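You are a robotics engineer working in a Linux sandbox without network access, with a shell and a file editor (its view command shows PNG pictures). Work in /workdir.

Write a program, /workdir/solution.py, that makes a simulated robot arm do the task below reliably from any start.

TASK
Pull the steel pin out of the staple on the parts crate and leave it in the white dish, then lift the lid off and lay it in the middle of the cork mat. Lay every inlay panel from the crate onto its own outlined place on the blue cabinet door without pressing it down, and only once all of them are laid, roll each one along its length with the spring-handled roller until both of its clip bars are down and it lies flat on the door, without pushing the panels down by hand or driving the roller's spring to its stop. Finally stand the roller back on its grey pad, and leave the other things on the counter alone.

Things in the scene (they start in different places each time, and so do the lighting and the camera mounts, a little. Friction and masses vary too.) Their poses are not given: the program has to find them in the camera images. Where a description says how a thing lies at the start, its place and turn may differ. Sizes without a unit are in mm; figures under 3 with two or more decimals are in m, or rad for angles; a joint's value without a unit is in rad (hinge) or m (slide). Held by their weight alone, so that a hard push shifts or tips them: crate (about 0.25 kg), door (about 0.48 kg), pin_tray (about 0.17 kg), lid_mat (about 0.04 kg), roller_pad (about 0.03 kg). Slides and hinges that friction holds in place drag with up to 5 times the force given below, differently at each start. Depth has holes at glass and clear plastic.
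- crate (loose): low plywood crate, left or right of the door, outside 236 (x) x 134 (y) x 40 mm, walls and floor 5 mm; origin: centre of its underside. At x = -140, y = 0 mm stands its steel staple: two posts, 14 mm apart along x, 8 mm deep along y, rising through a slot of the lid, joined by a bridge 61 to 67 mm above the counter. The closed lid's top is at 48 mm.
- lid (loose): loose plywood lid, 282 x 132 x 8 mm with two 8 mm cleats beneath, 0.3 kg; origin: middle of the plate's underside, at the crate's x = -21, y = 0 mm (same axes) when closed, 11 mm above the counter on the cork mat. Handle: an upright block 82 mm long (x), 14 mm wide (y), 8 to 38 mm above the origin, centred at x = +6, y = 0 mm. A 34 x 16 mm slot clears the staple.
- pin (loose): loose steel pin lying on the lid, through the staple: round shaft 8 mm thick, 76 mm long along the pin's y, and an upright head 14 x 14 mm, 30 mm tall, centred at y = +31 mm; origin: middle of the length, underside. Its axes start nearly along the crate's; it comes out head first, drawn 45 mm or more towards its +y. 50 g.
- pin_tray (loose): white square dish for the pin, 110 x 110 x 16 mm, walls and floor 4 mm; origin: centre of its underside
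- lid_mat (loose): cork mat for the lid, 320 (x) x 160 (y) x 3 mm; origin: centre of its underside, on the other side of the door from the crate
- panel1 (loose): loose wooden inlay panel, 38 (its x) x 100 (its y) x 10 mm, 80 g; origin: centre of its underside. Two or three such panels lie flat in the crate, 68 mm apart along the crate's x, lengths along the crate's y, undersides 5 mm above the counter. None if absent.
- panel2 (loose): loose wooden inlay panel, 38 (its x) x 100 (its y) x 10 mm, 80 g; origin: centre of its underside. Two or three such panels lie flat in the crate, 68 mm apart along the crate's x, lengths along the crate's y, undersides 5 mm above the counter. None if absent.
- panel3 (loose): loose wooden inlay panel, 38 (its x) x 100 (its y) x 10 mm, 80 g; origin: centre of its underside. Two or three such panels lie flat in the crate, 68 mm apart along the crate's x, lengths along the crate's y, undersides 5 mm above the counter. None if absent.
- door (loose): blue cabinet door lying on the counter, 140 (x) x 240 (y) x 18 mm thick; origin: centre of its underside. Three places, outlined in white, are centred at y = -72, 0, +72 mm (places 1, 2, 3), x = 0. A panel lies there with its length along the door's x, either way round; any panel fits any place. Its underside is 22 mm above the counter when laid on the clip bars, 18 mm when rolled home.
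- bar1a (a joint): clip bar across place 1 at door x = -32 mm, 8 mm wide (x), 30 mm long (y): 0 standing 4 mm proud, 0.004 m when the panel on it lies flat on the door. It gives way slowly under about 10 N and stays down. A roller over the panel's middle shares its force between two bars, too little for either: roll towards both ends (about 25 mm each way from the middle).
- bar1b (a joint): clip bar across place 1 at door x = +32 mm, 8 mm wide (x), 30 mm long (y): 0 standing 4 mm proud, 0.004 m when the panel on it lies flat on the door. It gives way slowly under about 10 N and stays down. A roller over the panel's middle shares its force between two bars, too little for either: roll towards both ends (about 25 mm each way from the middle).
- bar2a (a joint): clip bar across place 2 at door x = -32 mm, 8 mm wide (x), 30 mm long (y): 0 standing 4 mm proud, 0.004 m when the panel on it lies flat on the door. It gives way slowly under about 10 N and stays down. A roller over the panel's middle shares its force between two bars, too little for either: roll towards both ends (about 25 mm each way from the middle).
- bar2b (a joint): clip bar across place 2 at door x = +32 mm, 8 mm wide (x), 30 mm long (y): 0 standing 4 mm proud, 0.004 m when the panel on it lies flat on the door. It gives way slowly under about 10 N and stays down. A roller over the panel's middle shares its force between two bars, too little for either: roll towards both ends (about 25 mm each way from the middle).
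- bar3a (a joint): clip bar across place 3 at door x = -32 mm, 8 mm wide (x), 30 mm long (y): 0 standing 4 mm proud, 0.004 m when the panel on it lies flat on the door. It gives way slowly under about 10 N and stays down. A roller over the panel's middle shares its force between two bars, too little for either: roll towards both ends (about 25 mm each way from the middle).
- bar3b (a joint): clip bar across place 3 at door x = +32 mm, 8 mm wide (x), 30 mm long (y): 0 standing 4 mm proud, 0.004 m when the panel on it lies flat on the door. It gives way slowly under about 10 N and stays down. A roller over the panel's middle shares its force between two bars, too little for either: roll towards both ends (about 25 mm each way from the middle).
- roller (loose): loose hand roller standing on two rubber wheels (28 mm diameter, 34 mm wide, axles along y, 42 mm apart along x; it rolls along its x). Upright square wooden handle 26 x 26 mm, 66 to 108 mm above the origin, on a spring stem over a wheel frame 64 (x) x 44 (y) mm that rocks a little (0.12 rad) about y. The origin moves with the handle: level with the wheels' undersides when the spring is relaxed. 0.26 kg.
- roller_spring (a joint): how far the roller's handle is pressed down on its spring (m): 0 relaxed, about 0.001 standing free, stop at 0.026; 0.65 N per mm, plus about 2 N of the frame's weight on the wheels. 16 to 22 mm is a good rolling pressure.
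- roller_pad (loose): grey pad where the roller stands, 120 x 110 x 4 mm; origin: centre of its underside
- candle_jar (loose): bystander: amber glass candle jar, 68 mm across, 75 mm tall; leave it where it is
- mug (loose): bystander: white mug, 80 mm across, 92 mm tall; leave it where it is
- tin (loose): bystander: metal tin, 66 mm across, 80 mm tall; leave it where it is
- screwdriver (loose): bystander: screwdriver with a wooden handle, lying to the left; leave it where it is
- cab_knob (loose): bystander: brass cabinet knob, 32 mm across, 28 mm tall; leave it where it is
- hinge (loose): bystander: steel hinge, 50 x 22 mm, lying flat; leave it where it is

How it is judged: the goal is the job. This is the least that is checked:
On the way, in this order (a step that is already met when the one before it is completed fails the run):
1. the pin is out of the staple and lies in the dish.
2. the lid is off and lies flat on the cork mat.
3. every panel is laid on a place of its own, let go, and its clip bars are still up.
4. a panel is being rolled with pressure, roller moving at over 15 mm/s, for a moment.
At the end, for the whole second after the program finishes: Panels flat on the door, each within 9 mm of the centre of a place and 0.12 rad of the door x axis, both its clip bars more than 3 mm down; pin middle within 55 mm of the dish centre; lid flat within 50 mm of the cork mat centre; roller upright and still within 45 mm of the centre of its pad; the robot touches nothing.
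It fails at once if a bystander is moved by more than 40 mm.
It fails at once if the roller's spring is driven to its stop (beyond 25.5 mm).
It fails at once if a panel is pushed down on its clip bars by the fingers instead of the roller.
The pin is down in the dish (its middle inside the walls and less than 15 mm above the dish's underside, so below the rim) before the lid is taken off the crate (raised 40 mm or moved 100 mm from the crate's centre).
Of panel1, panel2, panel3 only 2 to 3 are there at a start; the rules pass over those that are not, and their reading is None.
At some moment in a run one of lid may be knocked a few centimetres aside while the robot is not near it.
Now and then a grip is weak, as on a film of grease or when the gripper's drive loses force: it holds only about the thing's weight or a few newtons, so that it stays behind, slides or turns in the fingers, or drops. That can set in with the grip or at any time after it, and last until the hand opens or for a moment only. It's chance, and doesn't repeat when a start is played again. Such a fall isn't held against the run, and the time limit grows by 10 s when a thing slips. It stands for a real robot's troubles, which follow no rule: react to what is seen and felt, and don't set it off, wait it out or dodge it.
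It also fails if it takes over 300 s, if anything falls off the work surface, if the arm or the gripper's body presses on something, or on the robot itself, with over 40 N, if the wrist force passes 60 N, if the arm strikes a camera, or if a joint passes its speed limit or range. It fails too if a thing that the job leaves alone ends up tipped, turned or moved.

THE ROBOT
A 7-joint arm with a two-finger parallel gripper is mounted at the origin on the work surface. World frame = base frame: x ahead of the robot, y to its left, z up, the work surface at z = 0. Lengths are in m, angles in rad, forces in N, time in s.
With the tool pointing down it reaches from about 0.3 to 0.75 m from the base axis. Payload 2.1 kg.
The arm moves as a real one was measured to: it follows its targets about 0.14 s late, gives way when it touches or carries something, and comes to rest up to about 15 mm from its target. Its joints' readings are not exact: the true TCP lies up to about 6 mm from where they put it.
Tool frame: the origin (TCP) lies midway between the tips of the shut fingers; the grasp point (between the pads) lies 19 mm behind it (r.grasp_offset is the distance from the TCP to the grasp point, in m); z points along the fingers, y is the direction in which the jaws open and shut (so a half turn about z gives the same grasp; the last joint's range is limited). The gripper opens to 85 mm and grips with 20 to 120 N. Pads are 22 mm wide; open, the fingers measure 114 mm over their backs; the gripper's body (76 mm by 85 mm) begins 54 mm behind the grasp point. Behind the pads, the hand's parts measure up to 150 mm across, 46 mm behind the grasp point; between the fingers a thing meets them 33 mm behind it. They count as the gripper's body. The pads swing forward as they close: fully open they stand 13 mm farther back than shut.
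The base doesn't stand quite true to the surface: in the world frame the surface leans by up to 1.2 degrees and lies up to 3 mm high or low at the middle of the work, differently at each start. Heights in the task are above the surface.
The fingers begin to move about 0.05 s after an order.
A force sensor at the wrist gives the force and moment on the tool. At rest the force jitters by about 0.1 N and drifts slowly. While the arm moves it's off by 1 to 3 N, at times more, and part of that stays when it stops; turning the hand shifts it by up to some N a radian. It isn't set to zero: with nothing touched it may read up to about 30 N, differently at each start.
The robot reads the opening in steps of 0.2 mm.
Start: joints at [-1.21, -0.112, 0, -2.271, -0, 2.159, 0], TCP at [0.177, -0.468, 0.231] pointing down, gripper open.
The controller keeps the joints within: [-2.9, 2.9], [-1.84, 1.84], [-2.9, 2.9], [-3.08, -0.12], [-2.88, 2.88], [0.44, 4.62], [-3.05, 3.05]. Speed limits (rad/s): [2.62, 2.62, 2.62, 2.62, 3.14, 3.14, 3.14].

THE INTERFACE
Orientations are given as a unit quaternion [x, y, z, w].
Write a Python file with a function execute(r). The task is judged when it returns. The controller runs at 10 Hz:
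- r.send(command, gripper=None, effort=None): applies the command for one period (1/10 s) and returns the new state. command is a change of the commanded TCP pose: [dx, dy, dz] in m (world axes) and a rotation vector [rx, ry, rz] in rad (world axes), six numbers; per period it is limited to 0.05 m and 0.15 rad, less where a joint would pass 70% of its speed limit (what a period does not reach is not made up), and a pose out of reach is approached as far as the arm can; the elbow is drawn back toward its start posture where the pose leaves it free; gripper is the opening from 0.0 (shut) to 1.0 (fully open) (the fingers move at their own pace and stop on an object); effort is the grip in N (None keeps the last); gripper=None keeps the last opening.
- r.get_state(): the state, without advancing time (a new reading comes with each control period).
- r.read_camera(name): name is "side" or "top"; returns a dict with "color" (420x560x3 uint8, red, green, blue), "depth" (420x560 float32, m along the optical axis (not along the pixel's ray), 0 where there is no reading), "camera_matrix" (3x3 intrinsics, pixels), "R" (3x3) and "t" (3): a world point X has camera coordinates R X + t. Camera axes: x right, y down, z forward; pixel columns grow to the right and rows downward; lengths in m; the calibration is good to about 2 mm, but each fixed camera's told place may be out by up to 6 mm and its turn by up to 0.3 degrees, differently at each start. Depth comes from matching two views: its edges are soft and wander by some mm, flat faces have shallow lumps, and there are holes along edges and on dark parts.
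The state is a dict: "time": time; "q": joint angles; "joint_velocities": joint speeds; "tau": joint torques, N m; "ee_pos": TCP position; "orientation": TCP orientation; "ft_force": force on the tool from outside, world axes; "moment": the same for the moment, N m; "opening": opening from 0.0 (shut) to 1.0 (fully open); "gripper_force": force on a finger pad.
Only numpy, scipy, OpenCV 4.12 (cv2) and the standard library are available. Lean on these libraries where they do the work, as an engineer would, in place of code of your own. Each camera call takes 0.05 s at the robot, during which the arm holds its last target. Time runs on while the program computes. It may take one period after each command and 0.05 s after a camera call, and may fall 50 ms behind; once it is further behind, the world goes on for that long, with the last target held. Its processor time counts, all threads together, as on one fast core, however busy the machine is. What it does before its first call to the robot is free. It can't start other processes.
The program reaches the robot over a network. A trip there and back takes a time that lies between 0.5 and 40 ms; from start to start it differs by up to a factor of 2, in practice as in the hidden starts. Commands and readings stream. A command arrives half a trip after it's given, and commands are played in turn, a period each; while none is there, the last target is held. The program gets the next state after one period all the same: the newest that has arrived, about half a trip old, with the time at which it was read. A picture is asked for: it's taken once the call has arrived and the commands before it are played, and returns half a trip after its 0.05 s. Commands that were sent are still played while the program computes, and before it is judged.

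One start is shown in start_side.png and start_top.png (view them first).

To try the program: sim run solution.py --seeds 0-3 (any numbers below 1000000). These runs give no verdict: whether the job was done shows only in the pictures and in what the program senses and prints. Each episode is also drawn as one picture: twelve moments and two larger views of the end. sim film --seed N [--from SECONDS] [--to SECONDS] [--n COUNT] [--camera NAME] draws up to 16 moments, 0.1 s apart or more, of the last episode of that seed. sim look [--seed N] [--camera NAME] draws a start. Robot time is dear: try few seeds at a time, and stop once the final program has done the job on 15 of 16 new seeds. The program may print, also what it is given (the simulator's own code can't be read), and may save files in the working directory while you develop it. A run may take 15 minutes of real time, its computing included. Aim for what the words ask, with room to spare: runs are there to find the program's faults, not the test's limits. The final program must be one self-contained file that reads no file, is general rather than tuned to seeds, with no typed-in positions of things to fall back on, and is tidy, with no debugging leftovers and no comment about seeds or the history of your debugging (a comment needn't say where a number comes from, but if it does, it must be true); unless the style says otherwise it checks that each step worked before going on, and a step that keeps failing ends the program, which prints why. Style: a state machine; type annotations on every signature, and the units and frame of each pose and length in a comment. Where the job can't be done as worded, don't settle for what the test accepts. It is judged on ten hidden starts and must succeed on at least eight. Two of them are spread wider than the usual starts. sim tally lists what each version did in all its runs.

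```bash
cd /workdir; ls -la; sim --help; nproc; python3 --version
```

View /workdir/start_side.png

View /workdir/start_top.png

```text
total 600
drwxr-xr-x  3 agent agent   4096 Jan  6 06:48 .
drwxr-xr-x 23 root  root    4096 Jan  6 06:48 ..
drwxr-xr-x  2 agent agent   4096 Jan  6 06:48 pics
-rw-r--r--  1 agent agent 311129 Jan  1  1970 start_side.png
-rw-r--r--  1 agent agent 289635 Jan  1  1970 start_top.png
usage: sim [-h] {run,look,film,tally} ...

positional arguments:
  {run,look,film,tally}

options:
  -h, --help            show this help message and exit
4
Python 3.13.15
```

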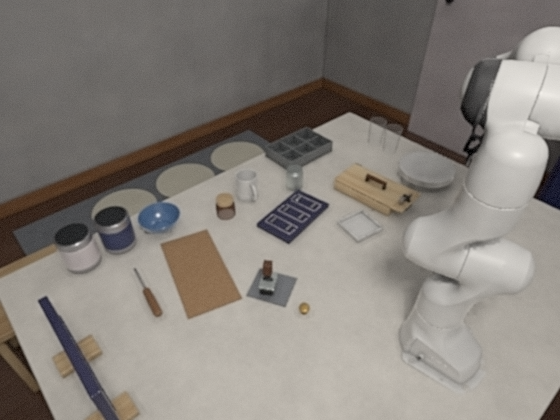

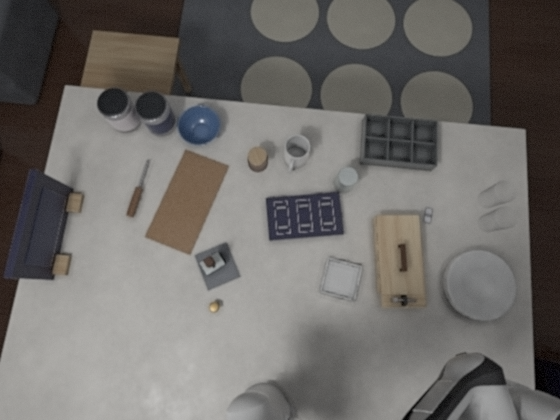

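```bash
cd /workdir; for c in run look film tally; do sim $c --help; done; ls pics; python3 -c "import cv2,scipy,numpy;print(cv2.__version__,scipy.__version__,numpy.__version__)"; python3 -c "import matplotlib"; sim tally
```

```text
usage: sim run [-h] [--seeds SEEDS] [--film] program

positional arguments:
  program

options:
  -h, --help     show this help message and exit
  --seeds SEEDS
  --film
usage: sim look [-h] [--seed SEED] [--camera CAMERA]

options:
  -h, --help       show this help message and exit
  --seed SEED
  --camera CAMERA
usage: sim film [-h] [--seed SEED] [--from START] [--to STOP] [--n N]
                [--camera CAMERA]

options:
  -h, --help       show this help message and exit
  --seed SEED
  --from START
  --to STOP
  --n N
  --camera CAMERA
usage: sim tally [-h] [program]

positional arguments:
  program

options:
  -h, --help  show this help message and exit
4.12.0 1.16.1 2.3.5
no runs yet
Traceback (most recent call last):
  File "<string>", line 1, in <module>
    import matplotlib
ModuleNotFoundError: No module named 'matplotlib'
```

```bash
cd /workdir; mkdir -p data; cat > cap.py <<'E'
import numpy as np, pickle, os, time
def execute(r):
    n=len([f for f in os.listdir('/workdir/data') if f.startswith('cap')])
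    s=r.get_state(); print(s, r.grasp_offset, [a for a in dir(r) if not a.startswith('_')])
    d={'top':[r.read_camera('top') for _ in range(6)],'side':[r.read_camera('side') for _ in range(6)],'s':s}
    print(r.get_state()['time'])
    for c in('top','side'):
        print(d[c][0]['camera_matrix'],d[c][0]['R'],-d[c][0]['R'].T@d[c][0]['t'])
    pickle.dump(d,open(f'/workdir/data/cap_{d["top"][0]["t"][0]:.5f}.pkl','wb'))
    print(f'{d["top"][0]["t"][0]:.5f}')
E
time sim run cap.py --seeds 0-7; ls data pics
```

```text
seed 0: ran (2.1 s)
  peaks (forces smoothed over 0.04 s; joint_speed as a share of its limit): {'wrist_N': 0.05, 'joint_speed': 0.0}
  printed:
    {'time': 0.0, 'q': array([-1.21000121e+00, -1.12162325e-01,  2.28569917e-05, -2.27095278e+00,
           -1.92498866e-07,  2.15904755e+00,  2.21677304e-06]), 'joint_velocities': array([-0.00153567, -0.00039929, -0.00121737,  0.00023473,  0.00082744,
            0.0018063 ,  0.00035948]), 'tau': array([-1.09930093e-01, -2.62053648e+01, -1.86205810e-01,  2.29064216e+01,
            6.61375008e-01,  2.41422267e+00, -1.01681434e-02]), 'ee_pos': array([ 0.17650394, -0.46776311,  0.23151339]), 'orientation': array([ 8.22507607e-01, -5.68754094e-01,  1.04959168e-04,  7.42302156e-05]), 'ft_force': array([  3.71660715,   7.17051281, -12.01234327]), 'moment': array([ 0.22863079, -0.01465125,  0.05933247]), 'gripper_force': 0.0, 'opening': 1.0006557377049181} 0.0187 ['PlanningError', 'get_state', 'grasp_offset', 'read_camera', 'send']
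    0.7917
    [[378.6012462    0.         274.18139295]
     [  0.         378.6012462  212.05884984]
     [  0.           0.           1.        ]] [[-0.02602035 -0.9995733  -0.01327265]
     [-0.97901654  0.02816512 -0.20182501]
     [ 0.20211272  0.00774258 -0.97933166]] [ 0.33283548 -0.0072728   1.18088055]
    [[409.80654618   0.         278.12190817]
     [  0.         409.80654618 218.70554923]
     [  0.           0.           1.        ]] [[-0.66782512 -0.74430168  0.00496114]
     [-0.49365974  0.43792841 -0.75134464]
     [ 0.55705446 -0.50421594 -0.65989137]] [-0.17816631  0.67462135  0.93546061]
    0.01706
seed 1: ran (2.17 s)
  peaks (forces smoothed over 0.04 s; joint_speed as a share of its limit): {'wrist_N': 0.06, 'joint_speed': 0.0}
  printed:
    {'time': 0.0, 'q': array([-1.20999973e+00, -1.12162425e-01,  3.20489762e-07, -2.27095261e+00,
            4.40333700e-07,  2.15905000e+00, -8.18017684e-07]), 'joint_velocities': array([-1.33207225e-03, -4.99741320e-06,  1.68579336e-03,  8.84134408e-04,
            6.19168405e-04,  1.52468926e-03,  1.87809383e-03]), 'tau': array([ 4.15263344e-01, -2.63318294e+01,  4.00840839e-01,  2.28734922e+01,
            6.80652894e-01,  2.40881651e+00, -1.09832824e-02]), 'ee_pos': array([ 0.17649478, -0.46776739,  0.23151373]), 'orientation': array([ 8.22502421e-01, -5.68761593e-01,  1.06945422e-04,  7.37521231e-05]), 'ft_force': array([ 1.07532108, -6.81647024, -3.09702203]), 'moment': array([ 0.0205059 , -0.01304559,  0.01285598]), 'gripper_force': 0.0, 'opening': 1.0006557377049181} 0.0187 ['PlanningError', 'get_state', 'grasp_offset', 'read_camera', 'send']
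    0.8583
    [[378.6012462    0.         274.18139295]
     [  0.         378.6012462  212.05884984]
     [  0.           0.           1.        ]] [[-4.07383943e-02 -9.99140543e-01 -7.65229505e-03]
     [-9.80133929e-01  4.14489252e-02 -1.93957385e-01]
     [ 1.94107866e-01 -4.01238402e-04 -9.80980110e-01]] [0.33482303 0.01776272 1.20305116]
    [[409.80654618   0.         278.12190817]
     [  0.         409.80654618 218.70554923]
     [  0.           0.           1.        ]] [[-0.68966418 -0.72411717 -0.00420014]
     [-0.48113542  0.46256272 -0.7446774 ]
     [ 0.54117652 -0.5115565  -0.66741136]] [-0.16326552  0.70035597  0.95069729]
    0.04059
seed 2: ran (2.1 s)
  peaks (forces smoothed over 0.04 s; joint_speed as a share of its limit): {'wrist_N': 0.04, 'joint_speed': 0.0}
  printed:
    {'time': 0.0, 'q': array([-1.20999761e+00, -1.12160098e-01,  3.73563602e-05, -2.27095291e+00,
           -1.34552023e-06,  2.15905301e+00,  3.00316845e-07]), 'joint_velocities': array([ 0.00098393,  0.00087439,  0.00085802, -0.00092552,  0.00086136,
            0.00018629, -0.00091674]), 'tau': array([ -0.23469084, -26.17220801,  -0.34199363,  22.91621689,
             0.66516922,   2.41780468,  -0.02867369]), 'ee_pos': array([ 0.17651245, -0.46776123,  0.2315127 ]), 'orientation': array([ 8.22513454e-01, -5.68745639e-01,  1.05500956e-04,  7.61732211e-05]), 'ft_force': array([ -0.27763799,  -2.61344051, -10.30350843]), 'moment': array([ 0.06439281, -0.14793072,  0.03395327]), 'gripper_force': 0.0, 'opening': 1.0006557377049181} 0.0187 ['PlanningError', 'get_state', 'grasp_offset', 'read_camera', 'send']
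    0.7917
    [[378.6012462    0.         274.18139295]
     [  0.         378.6012462  212.05884984]
     [  0.           0.           1.        ]] [[-0.10773438 -0.99410978 -0.01179214]
     [-0.97190297  0.10780978 -0.20924069]
     [ 0.20927952 -0.0110816  -0.97779307]] [0.32211515 0.01669424 1.20339949]
    [[409.80654618   0.         278.12190817]
     [  0.         409.80654618 218.70554923]
     [  0.           0.           1.        ]] [[-0.67575873 -0.73705549 -0.009967  ]
     [-0.4824966   0.45251149 -0.74995359]
     [ 0.55726759 -0.50197864 -0.66141536]] [-0.18603437  0.68987216  0.96756091]
    0.06549
seed 3: ran (2.07 s)
  peaks (forces smoothed over 0.04 s; joint_speed as a share of its limit): {'wrist_N': 0.03, 'joint_speed': 0.0}
  printed:
    {'time': 0.0, 'q': array([-1.20999910e+00, -1.12164661e-01,  4.79793204e-05, -2.27095161e+00,
            2.15712865e-06,  2.15905143e+00,  8.70308641e-07]), 'joint_velocities': array([ 0.00018989,  0.00106918, -0.00025099, -0.00100077, -0.00010988,
           -0.00116815, -0.0005621 ]), 'tau': array([-5.40482452e-01, -2.65091502e+01, -6.87268904e-01,  2.27787713e+01,
            6.54591515e-01,  2.39992351e+00, -5.27575806e-03]), 'ee_pos': array([ 0.17651738, -0.46775998,  0.23151543]), 'orientation': array([ 8.22515316e-01, -5.68742945e-01,  1.07751126e-04,  7.66797934e-05]), 'ft_force': array([ 3.37862709, -0.01970202,  0.30357343]), 'moment': array([-0.00595188, -0.04828872,  0.02032778]), 'gripper_force': 0.0, 'opening': 1.0006557377049181} 0.0187 ['PlanningError', 'get_state', 'grasp_offset', 'read_camera', 'send']
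    0.7667
    [[378.6012462    0.         274.18139295]
     [  0.         378.6012462  212.05884984]
     [  0.           0.           1.        ]] [[ 0.02324109 -0.99966442 -0.01144145]
     [-0.98042178 -0.02055235 -0.19583342]
     [ 0.19553255  0.01576883 -0.98057043]] [0.31551936 0.00968215 1.19865885]
    [[409.80654618   0.         278.12190817]
     [  0.         409.80654618 218.70554923]
     [  0.           0.           1.        ]] [[-0.68189542 -0.73141768 -0.00684184]
     [-0.45480705  0.431302   -0.77918491]
     [ 0.57286052 -0.52821091 -0.62675678]] [-0.21718867  0.70355487  0.91226407]
    0.01606
seed 4: ran (2.05 s)
  peaks (forces smoothed over 0.04 s; joint_speed as a share of its limit): {'wrist_N': 0.04, 'joint_speed': 0.0}
  printed:
    {'time': 0.0, 'q': array([-1.20999920e+00, -1.12163889e-01,  8.04142075e-07, -2.27095056e+00,
            4.69331233e-07,  2.15905013e+00, -2.45747825e-06]), 'joint_velocities': array([-5.29935751e-04, -1.14872115e-03, -9.13271973e-04,  4.52697288e-04,
            6.96968553e-04, -2.04829266e-05, -4.88134379e-04]), 'tau': array([  0.32403389, -26.46679713,   0.27385817,  22.8218221 ,
             0.65862516,   2.41809437,  -0.03342392]), 'ee_pos': array([ 0.17649562, -0.4677682 ,  0.2315154 ]), 'orientation': array([ 8.22503171e-01, -5.68760509e-01,  1.08434388e-04,  7.48000394e-05]), 'ft_force': array([-8.40170482, -0.69713716, -2.54458809]), 'moment': array([-0.02507427,  0.22104816,  0.07584821]), 'gripper_force': 0.0, 'opening': 1.0006557377049181} 0.0187 ['PlanningError', 'get_state', 'grasp_offset', 'read_camera', 'send']
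    0.7417
    [[378.6012462    0.         274.18139295]
     [  0.         378.6012462  212.05884984]
     [  0.           0.           1.        ]] [[ 0.0891966  -0.99599487  0.00617924]
     [-0.9757969  -0.08862805 -0.19991369]
     [ 0.19966066  0.01180194 -0.97979403]] [0.33015225 0.00759807 1.20849576]
    [[409.80654618   0.         278.12190817]
     [  0.         409.80654618 218.70554923]
     [  0.           0.           1.        ]] [[-0.68943143 -0.72422195  0.01366995]
     [-0.4984319   0.46062533 -0.73443172]
     [ 0.52559484 -0.51315385 -0.6785449 ]] [-0.15201219  0.67556149  0.96310941]
    -0.02935
seed 5: ran (2.08 s)
  peaks (forces smoothed over 0.04 s; joint_speed as a share of its limit): {'wrist_N': 0.05, 'joint_speed': 0.0}
  printed:
    {'time': 0.0, 'q': array([-1.20999907e+00, -1.12160405e-01,  2.86149126e-05, -2.27095600e+00,
            1.00209542e-06,  2.15905026e+00, -2.69895215e-06]), 'joint_velocities': array([-7.76679837e-04, -1.14545395e-03,  5.76809322e-04, -3.67645488e-05,
            9.06792310e-04, -2.73335270e-03, -2.32353877e-03]), 'tau': array([-1.57219446e-01, -2.60732388e+01, -2.53381831e-01,  2.29311748e+01,
            6.56435211e-01,  2.42261182e+00, -3.18983855e-03]), 'ee_pos': array([ 0.17650747, -0.46776092,  0.2315112 ]), 'orientation': array([ 8.22511050e-01, -5.68749116e-01,  1.04055736e-04,  7.33928393e-05]), 'ft_force': array([ 1.65215962, -8.43807263, -1.64581127]), 'moment': array([-0.57385064, -0.06102521, -0.24256595]), 'gripper_force': 0.0, 'opening': 1.0006557377049181} 0.0187 ['PlanningError', 'get_state', 'grasp_offset', 'read_camera', 'send']
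    0.775
    [[378.6012462    0.         274.18139295]
     [  0.         378.6012462  212.05884984]
     [  0.           0.           1.        ]] [[-0.10997602 -0.99373695 -0.01980271]
     [-0.97397691  0.1117189  -0.19720007]
     [ 0.19817733 -0.0023999  -0.98016324]] [0.32531508 0.00783754 1.18969909]
    [[409.80654618   0.         278.12190817]
     [  0.         409.80654618 218.70554923]
     [  0.           0.           1.        ]] [[-0.68815177 -0.72475037 -0.03440997]
     [-0.45759444  0.47031364 -0.7545942 ]
     [ 0.5630759  -0.50352953 -0.65528891]] [-0.19553995  0.67967872  0.95598053]
    0.06712
seed 6: ran (2.14 s)
  peaks (forces smoothed over 0.04 s; joint_speed as a share of its limit): {'wrist_N': 0.04, 'joint_speed': 0.0}
  printed:
    {'time': 0.0, 'q': array([-1.21000153e+00, -1.12163260e-01,  3.43274624e-07, -2.27095282e+00,
           -1.91193136e-06,  2.15905200e+00, -2.02763883e-07]), 'joint_velocities': array([ 1.40230948e-04, -3.47938467e-04, -6.93012552e-04,  3.08476578e-04,
            3.58251366e-05, -5.75350357e-04, -3.31328720e-04]), 'tau': array([ 3.31028994e-01, -2.62444377e+01,  2.79372387e-01,  2.28876778e+01,
            6.51057642e-01,  2.41947653e+00, -2.32019870e-02]), 'ee_pos': array([ 0.17649373, -0.46776838,  0.23151423]), 'orientation': array([ 8.22502112e-01, -5.68762040e-01,  1.07465380e-04,  7.53030079e-05]), 'ft_force': array([-3.75422575,  9.53353058,  1.06350346]), 'moment': array([ 0.29664947,  0.14843046, -0.28227549]), 'gripper_force': 0.0, 'opening': 1.0006557377049181} 0.0187 ['PlanningError', 'get_state', 'grasp_offset', 'read_camera', 'send']
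    0.8333
    [[378.6012462    0.         274.18139295]
     [  0.         378.6012462  212.05884984]
     [  0.           0.           1.        ]] [[ 1.26065201e-02 -9.99920533e-01  5.05385684e-05]
     [-9.84896398e-01 -1.24258316e-02 -1.72698247e-01]
     [ 1.72685151e-01  2.12734866e-03 -9.84974778e-01]] [ 0.36908392 -0.00186837  1.19795709]
    [[409.80654618   0.         278.12190817]
     [  0.         409.80654618 218.70554923]
     [  0.           0.           1.        ]] [[-0.67447318 -0.73782296  0.02651823]
     [-0.49912306  0.42921295 -0.75276319]
     [ 0.54402399 -0.52095444 -0.65775707]] [-0.1648466   0.68226146  0.95347809]
    -0.00658
seed 7: ran (2.09 s)
  peaks (forces smoothed over 0.04 s; joint_speed as a share of its limit): {'wrist_N': 0.05, 'joint_speed': 0.0}
  printed:
    {'time': 0.0, 'q': array([-1.21000085e+00, -1.12159840e-01,  5.35500099e-05, -2.27095564e+00,
            7.15239002e-07,  2.15904963e+00, -3.66215768e-07]), 'joint_velocities': array([ 5.43159579e-05,  2.34798249e-04,  1.40981354e-03, -6.39332377e-04,
            8.58880479e-04, -1.10031458e-04, -6.05988114e-04]), 'tau': array([-3.67765473e-01, -2.61794320e+01, -5.39756828e-01,  2.29354395e+01,
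            6.53491514e-01,  2.39806544e+00, -8.15768947e-03]), 'ee_pos': array([ 0.17651789, -0.4677569 ,  0.23151103]), 'orientation': array([ 8.22516974e-01, -5.68740548e-01,  1.02855377e-04,  7.44024762e-05]), 'ft_force': array([ 2.00190812, -6.69715746,  0.74482033]), 'moment': array([-0.16580259, -0.05018754, -0.05313917]), 'gripper_force': 0.0, 'opening': 1.0006557377049181} 0.0187 ['PlanningError', 'get_state', 'grasp_offset', 'read_camera', 'send']
    0.7833
    [[378.6012462    0.         274.18139295]
     [  0.         378.6012462  212.05884984]
     [  0.           0.           1.        ]] [[ 0.11028752 -0.99386657 -0.00811781]
     [-0.96833574 -0.1056067  -0.22621477]
     [ 0.22397     0.03280943 -0.97404362]] [ 0.300635   -0.0121923   1.18216962]
    [[409.80654618   0.         278.12190817]
     [  0.         409.80654618 218.70554923]
     [  0.           0.           1.        ]] [[-0.67630948 -0.73554814 -0.03967904]
     [-0.47558741  0.47715121 -0.73901511]
     [ 0.56251409 -0.48093207 -0.67251932]] [-0.20580669  0.66533316  0.95057102]
    -0.03568
8 run
data:
cap_-0.00658.pkl
cap_-0.02935.pkl
cap_-0.03568.pkl
cap_0.01606.pkl
cap_0.01706.pkl
cap_0.04059.pkl
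cap_0.06549.pkl
cap_0.06712.pkl

pics:

real	0m16.146s
user	0m0.021s
sys	0m0.005s
```

```bash
cd /workdir; i=0; for k in 0.01706 0.04059 0.06549 0.01606 -0.02935 0.06712 -0.00658 -0.03568; do mv data/cap_$k.pkl data/s$i.pkl; i=$((i+1)); done
cat > v1.py <<'E'
import pickle,numpy as np,cv2
ims=[]
for i in range(8):
    d=pickle.load(open(f'data/s{i}.pkl','rb'))
    c=np.mean([f['color'] for f in d['top']],0).astype(np.uint8)
    ims.append(cv2.resize(c[80:360,80:500,::-1],None,fx=2,fy=2,interpolation=cv2.INTER_CUBIC))
cv2.imwrite('a.png',np.vstack([np.hstack(ims[0:2]),np.hstack(ims[2:4])]))
cv2.imwrite('b.png',np.vstack([np.hstack(ims[4:6]),np.hstack(ims[6:8])]))
d=pickle.load(open('data/s0.pkl','rb'))
o=[]
for cam in('top','side'):
  row=[]
  for f in (d[cam][0]['depth'],d[cam][1]['depth']):
    K,R,t=[d[cam][0][k] for k in('camera_matrix','R','t')]
    v,u=np.mgrid[:420,:560]
    P=(np.stack([(u-K[0,2])/K[0,0]*f,(v-K[1,2])/K[1,1]*f,f],-1)-t)@R
    z=P[...,2]
    im=cv2.applyColorMap(np.clip((z+.015)/.1*255,0,255).astype(np.uint8),cv2.COLORMAP_TURBO);im[f==0]=0
    row.append(cv2.resize(im[100:340,130:460],None,fx=2.6,fy=2.6,interpolation=cv2.INTER_NEAREST))
  o.append(np.hstack(row))
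  D=np.array([f['depth'] for f in d[cam]]); ok=(D>0).all(0); print(np.median(D.std(0)[ok]), np.array([f['color'] for f in d[cam]]).std(0).mean())
cv2.imwrite('c.png',np.vstack(o))
E
python3 v1.py
```

View /workdir/a.png

View /workdir/b.png

View /workdir/c.png

```text
0.002559008 1.3381054293932326
0.003402539 1.9527242860663356
```

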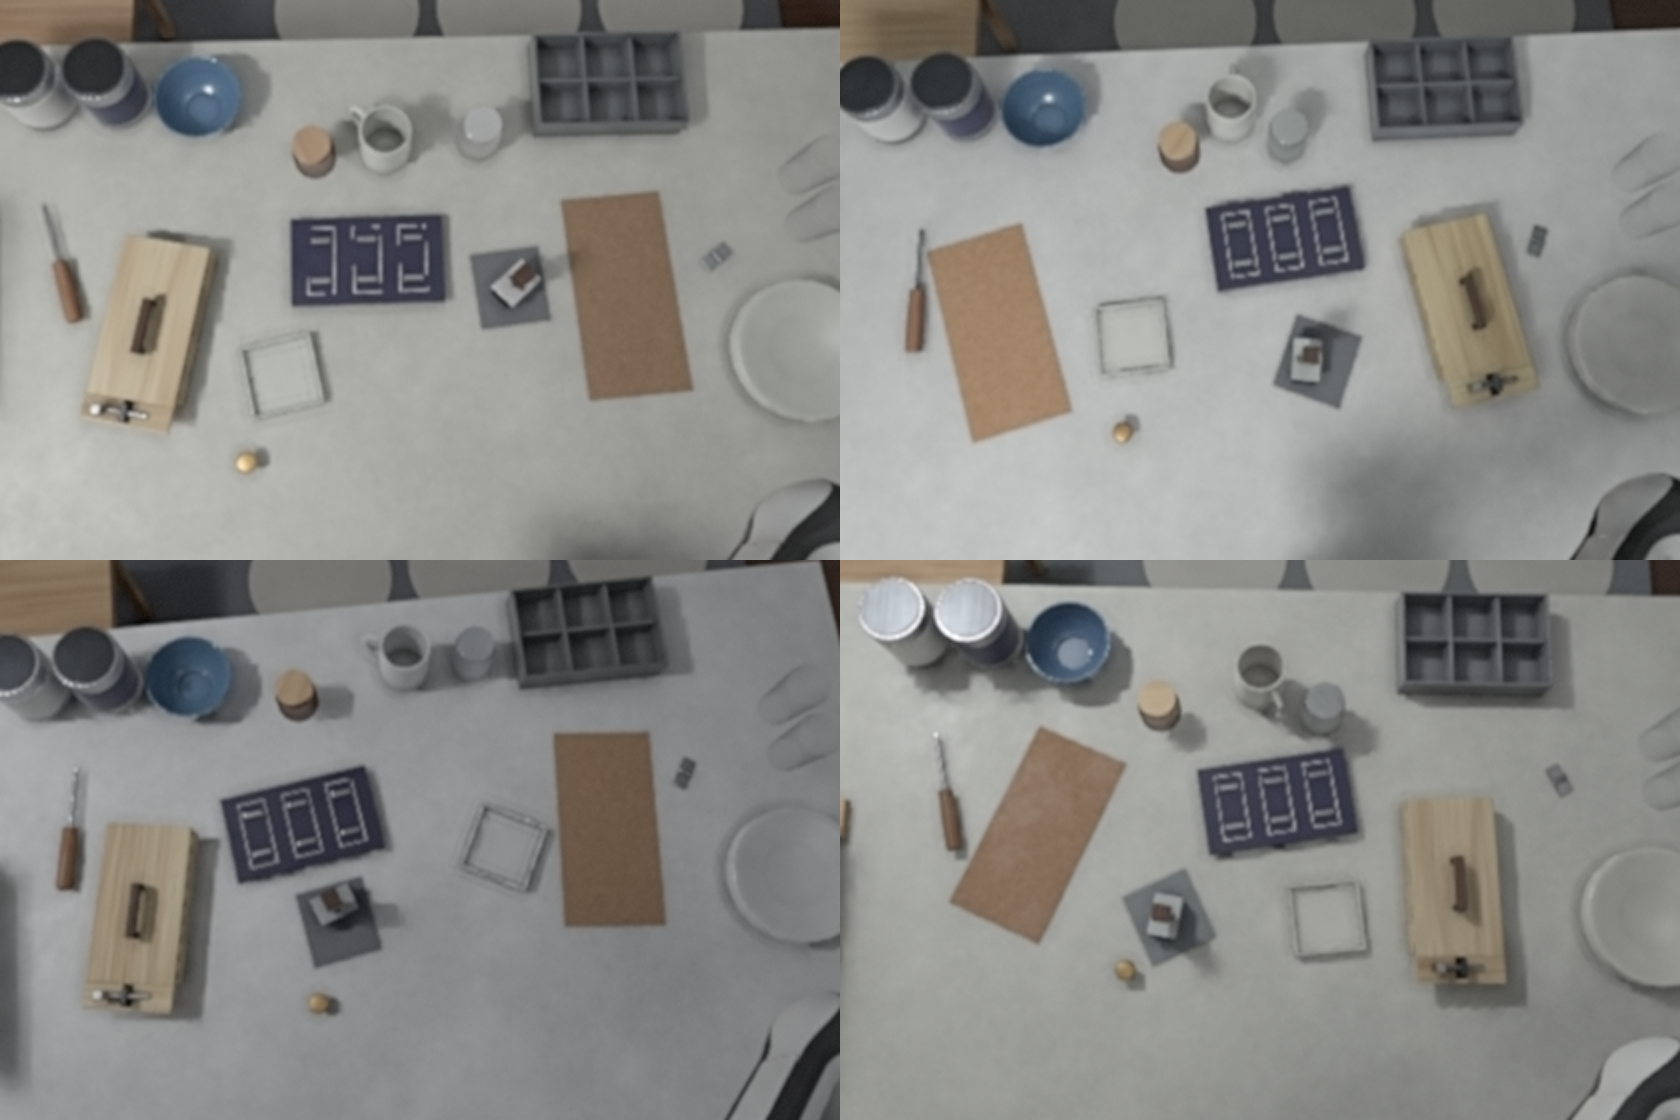

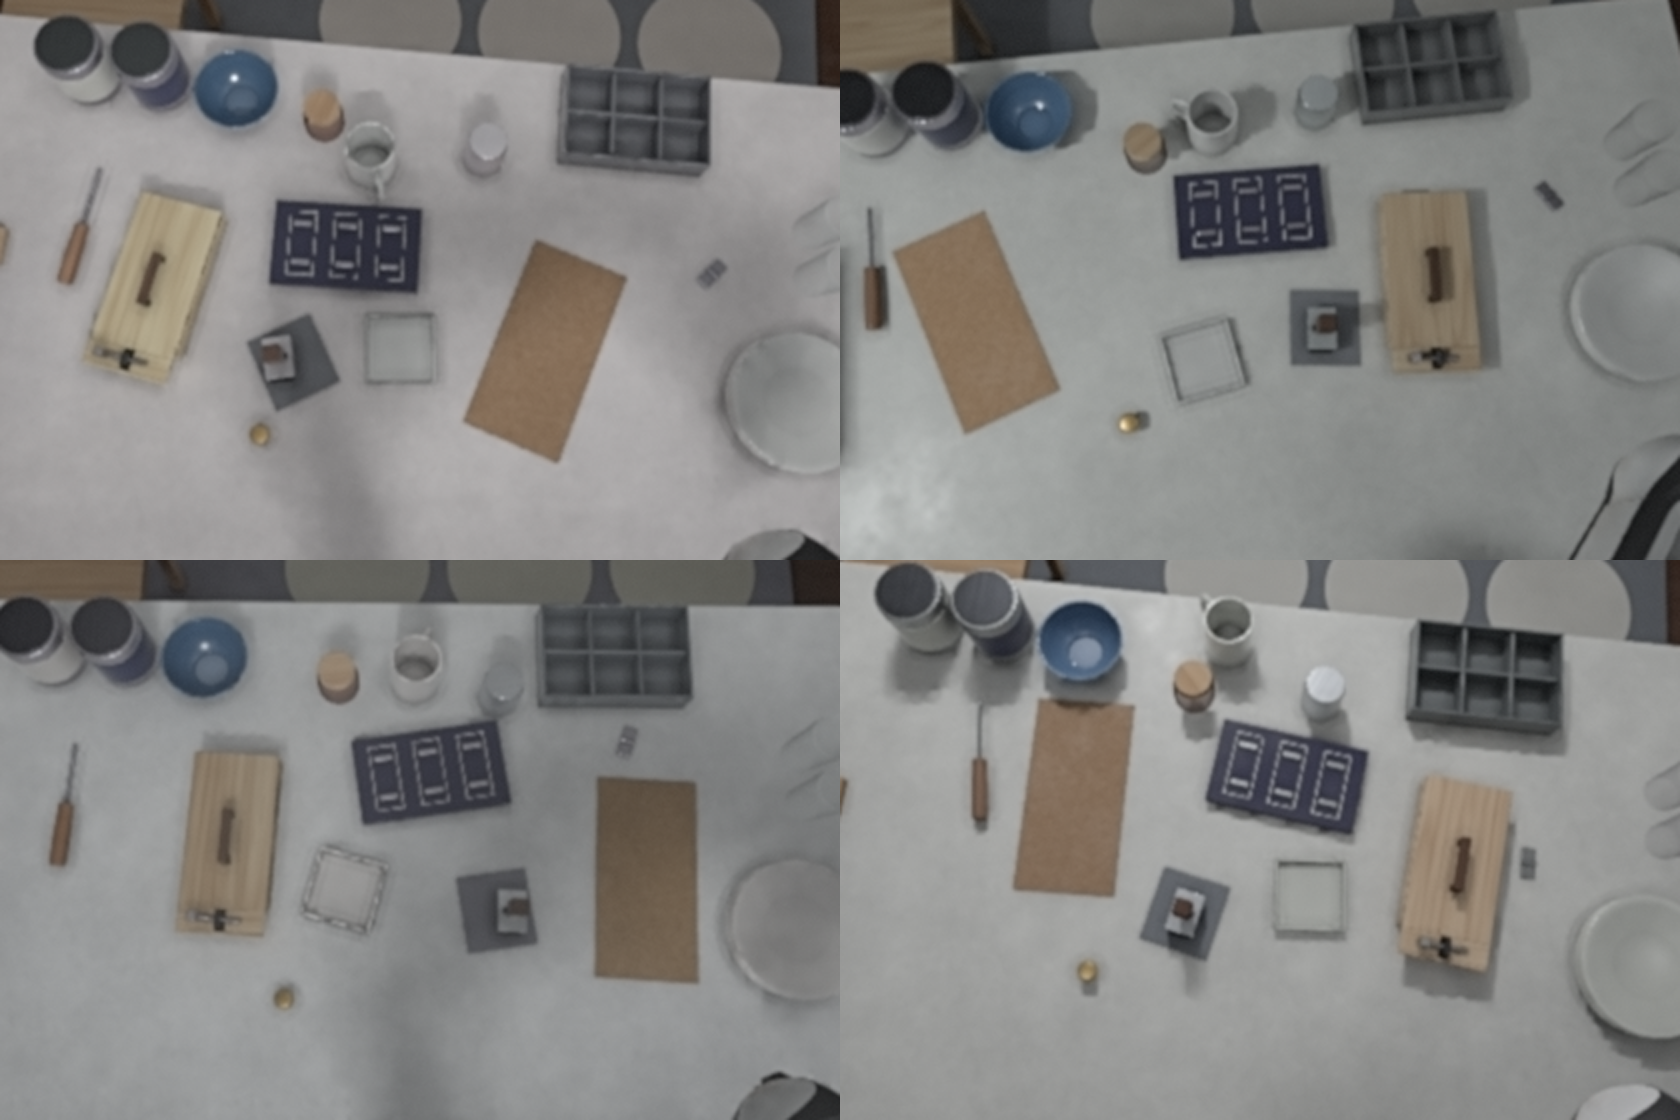

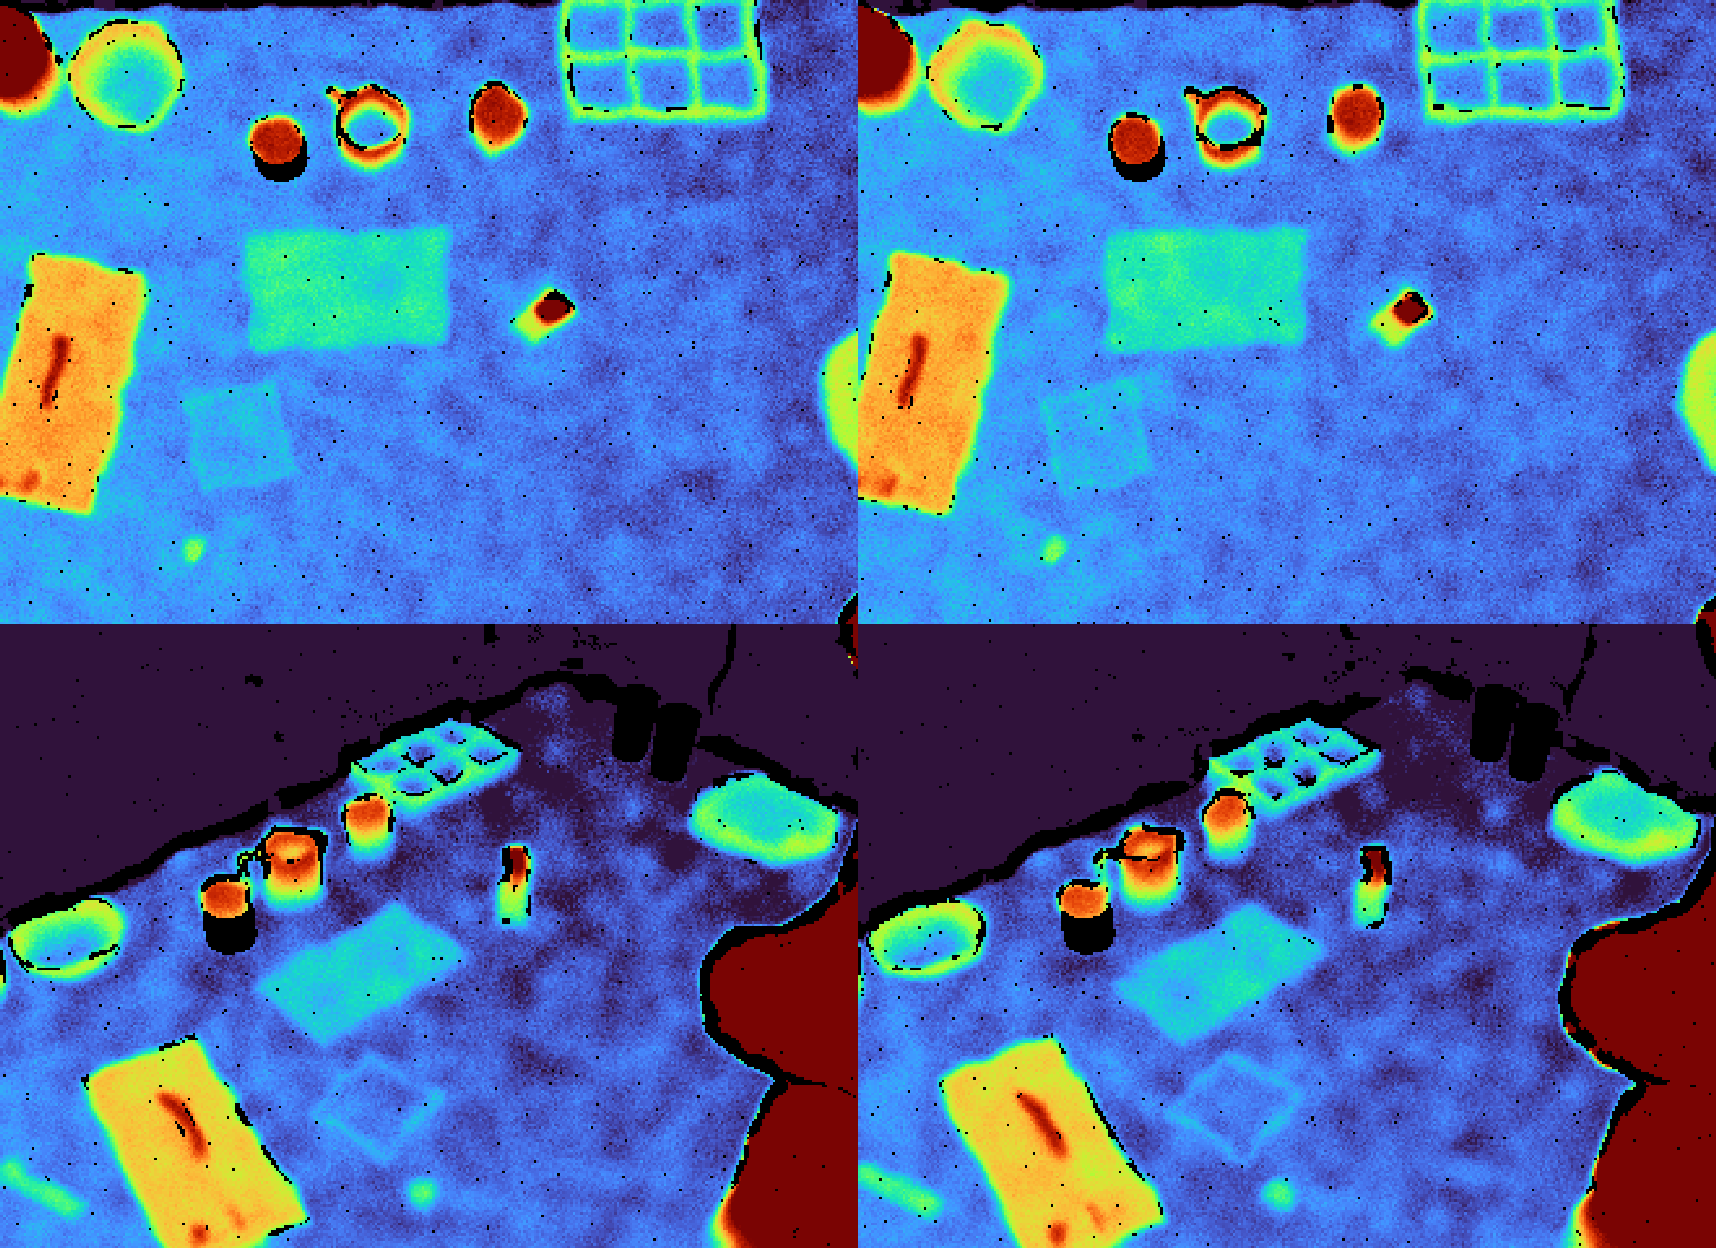

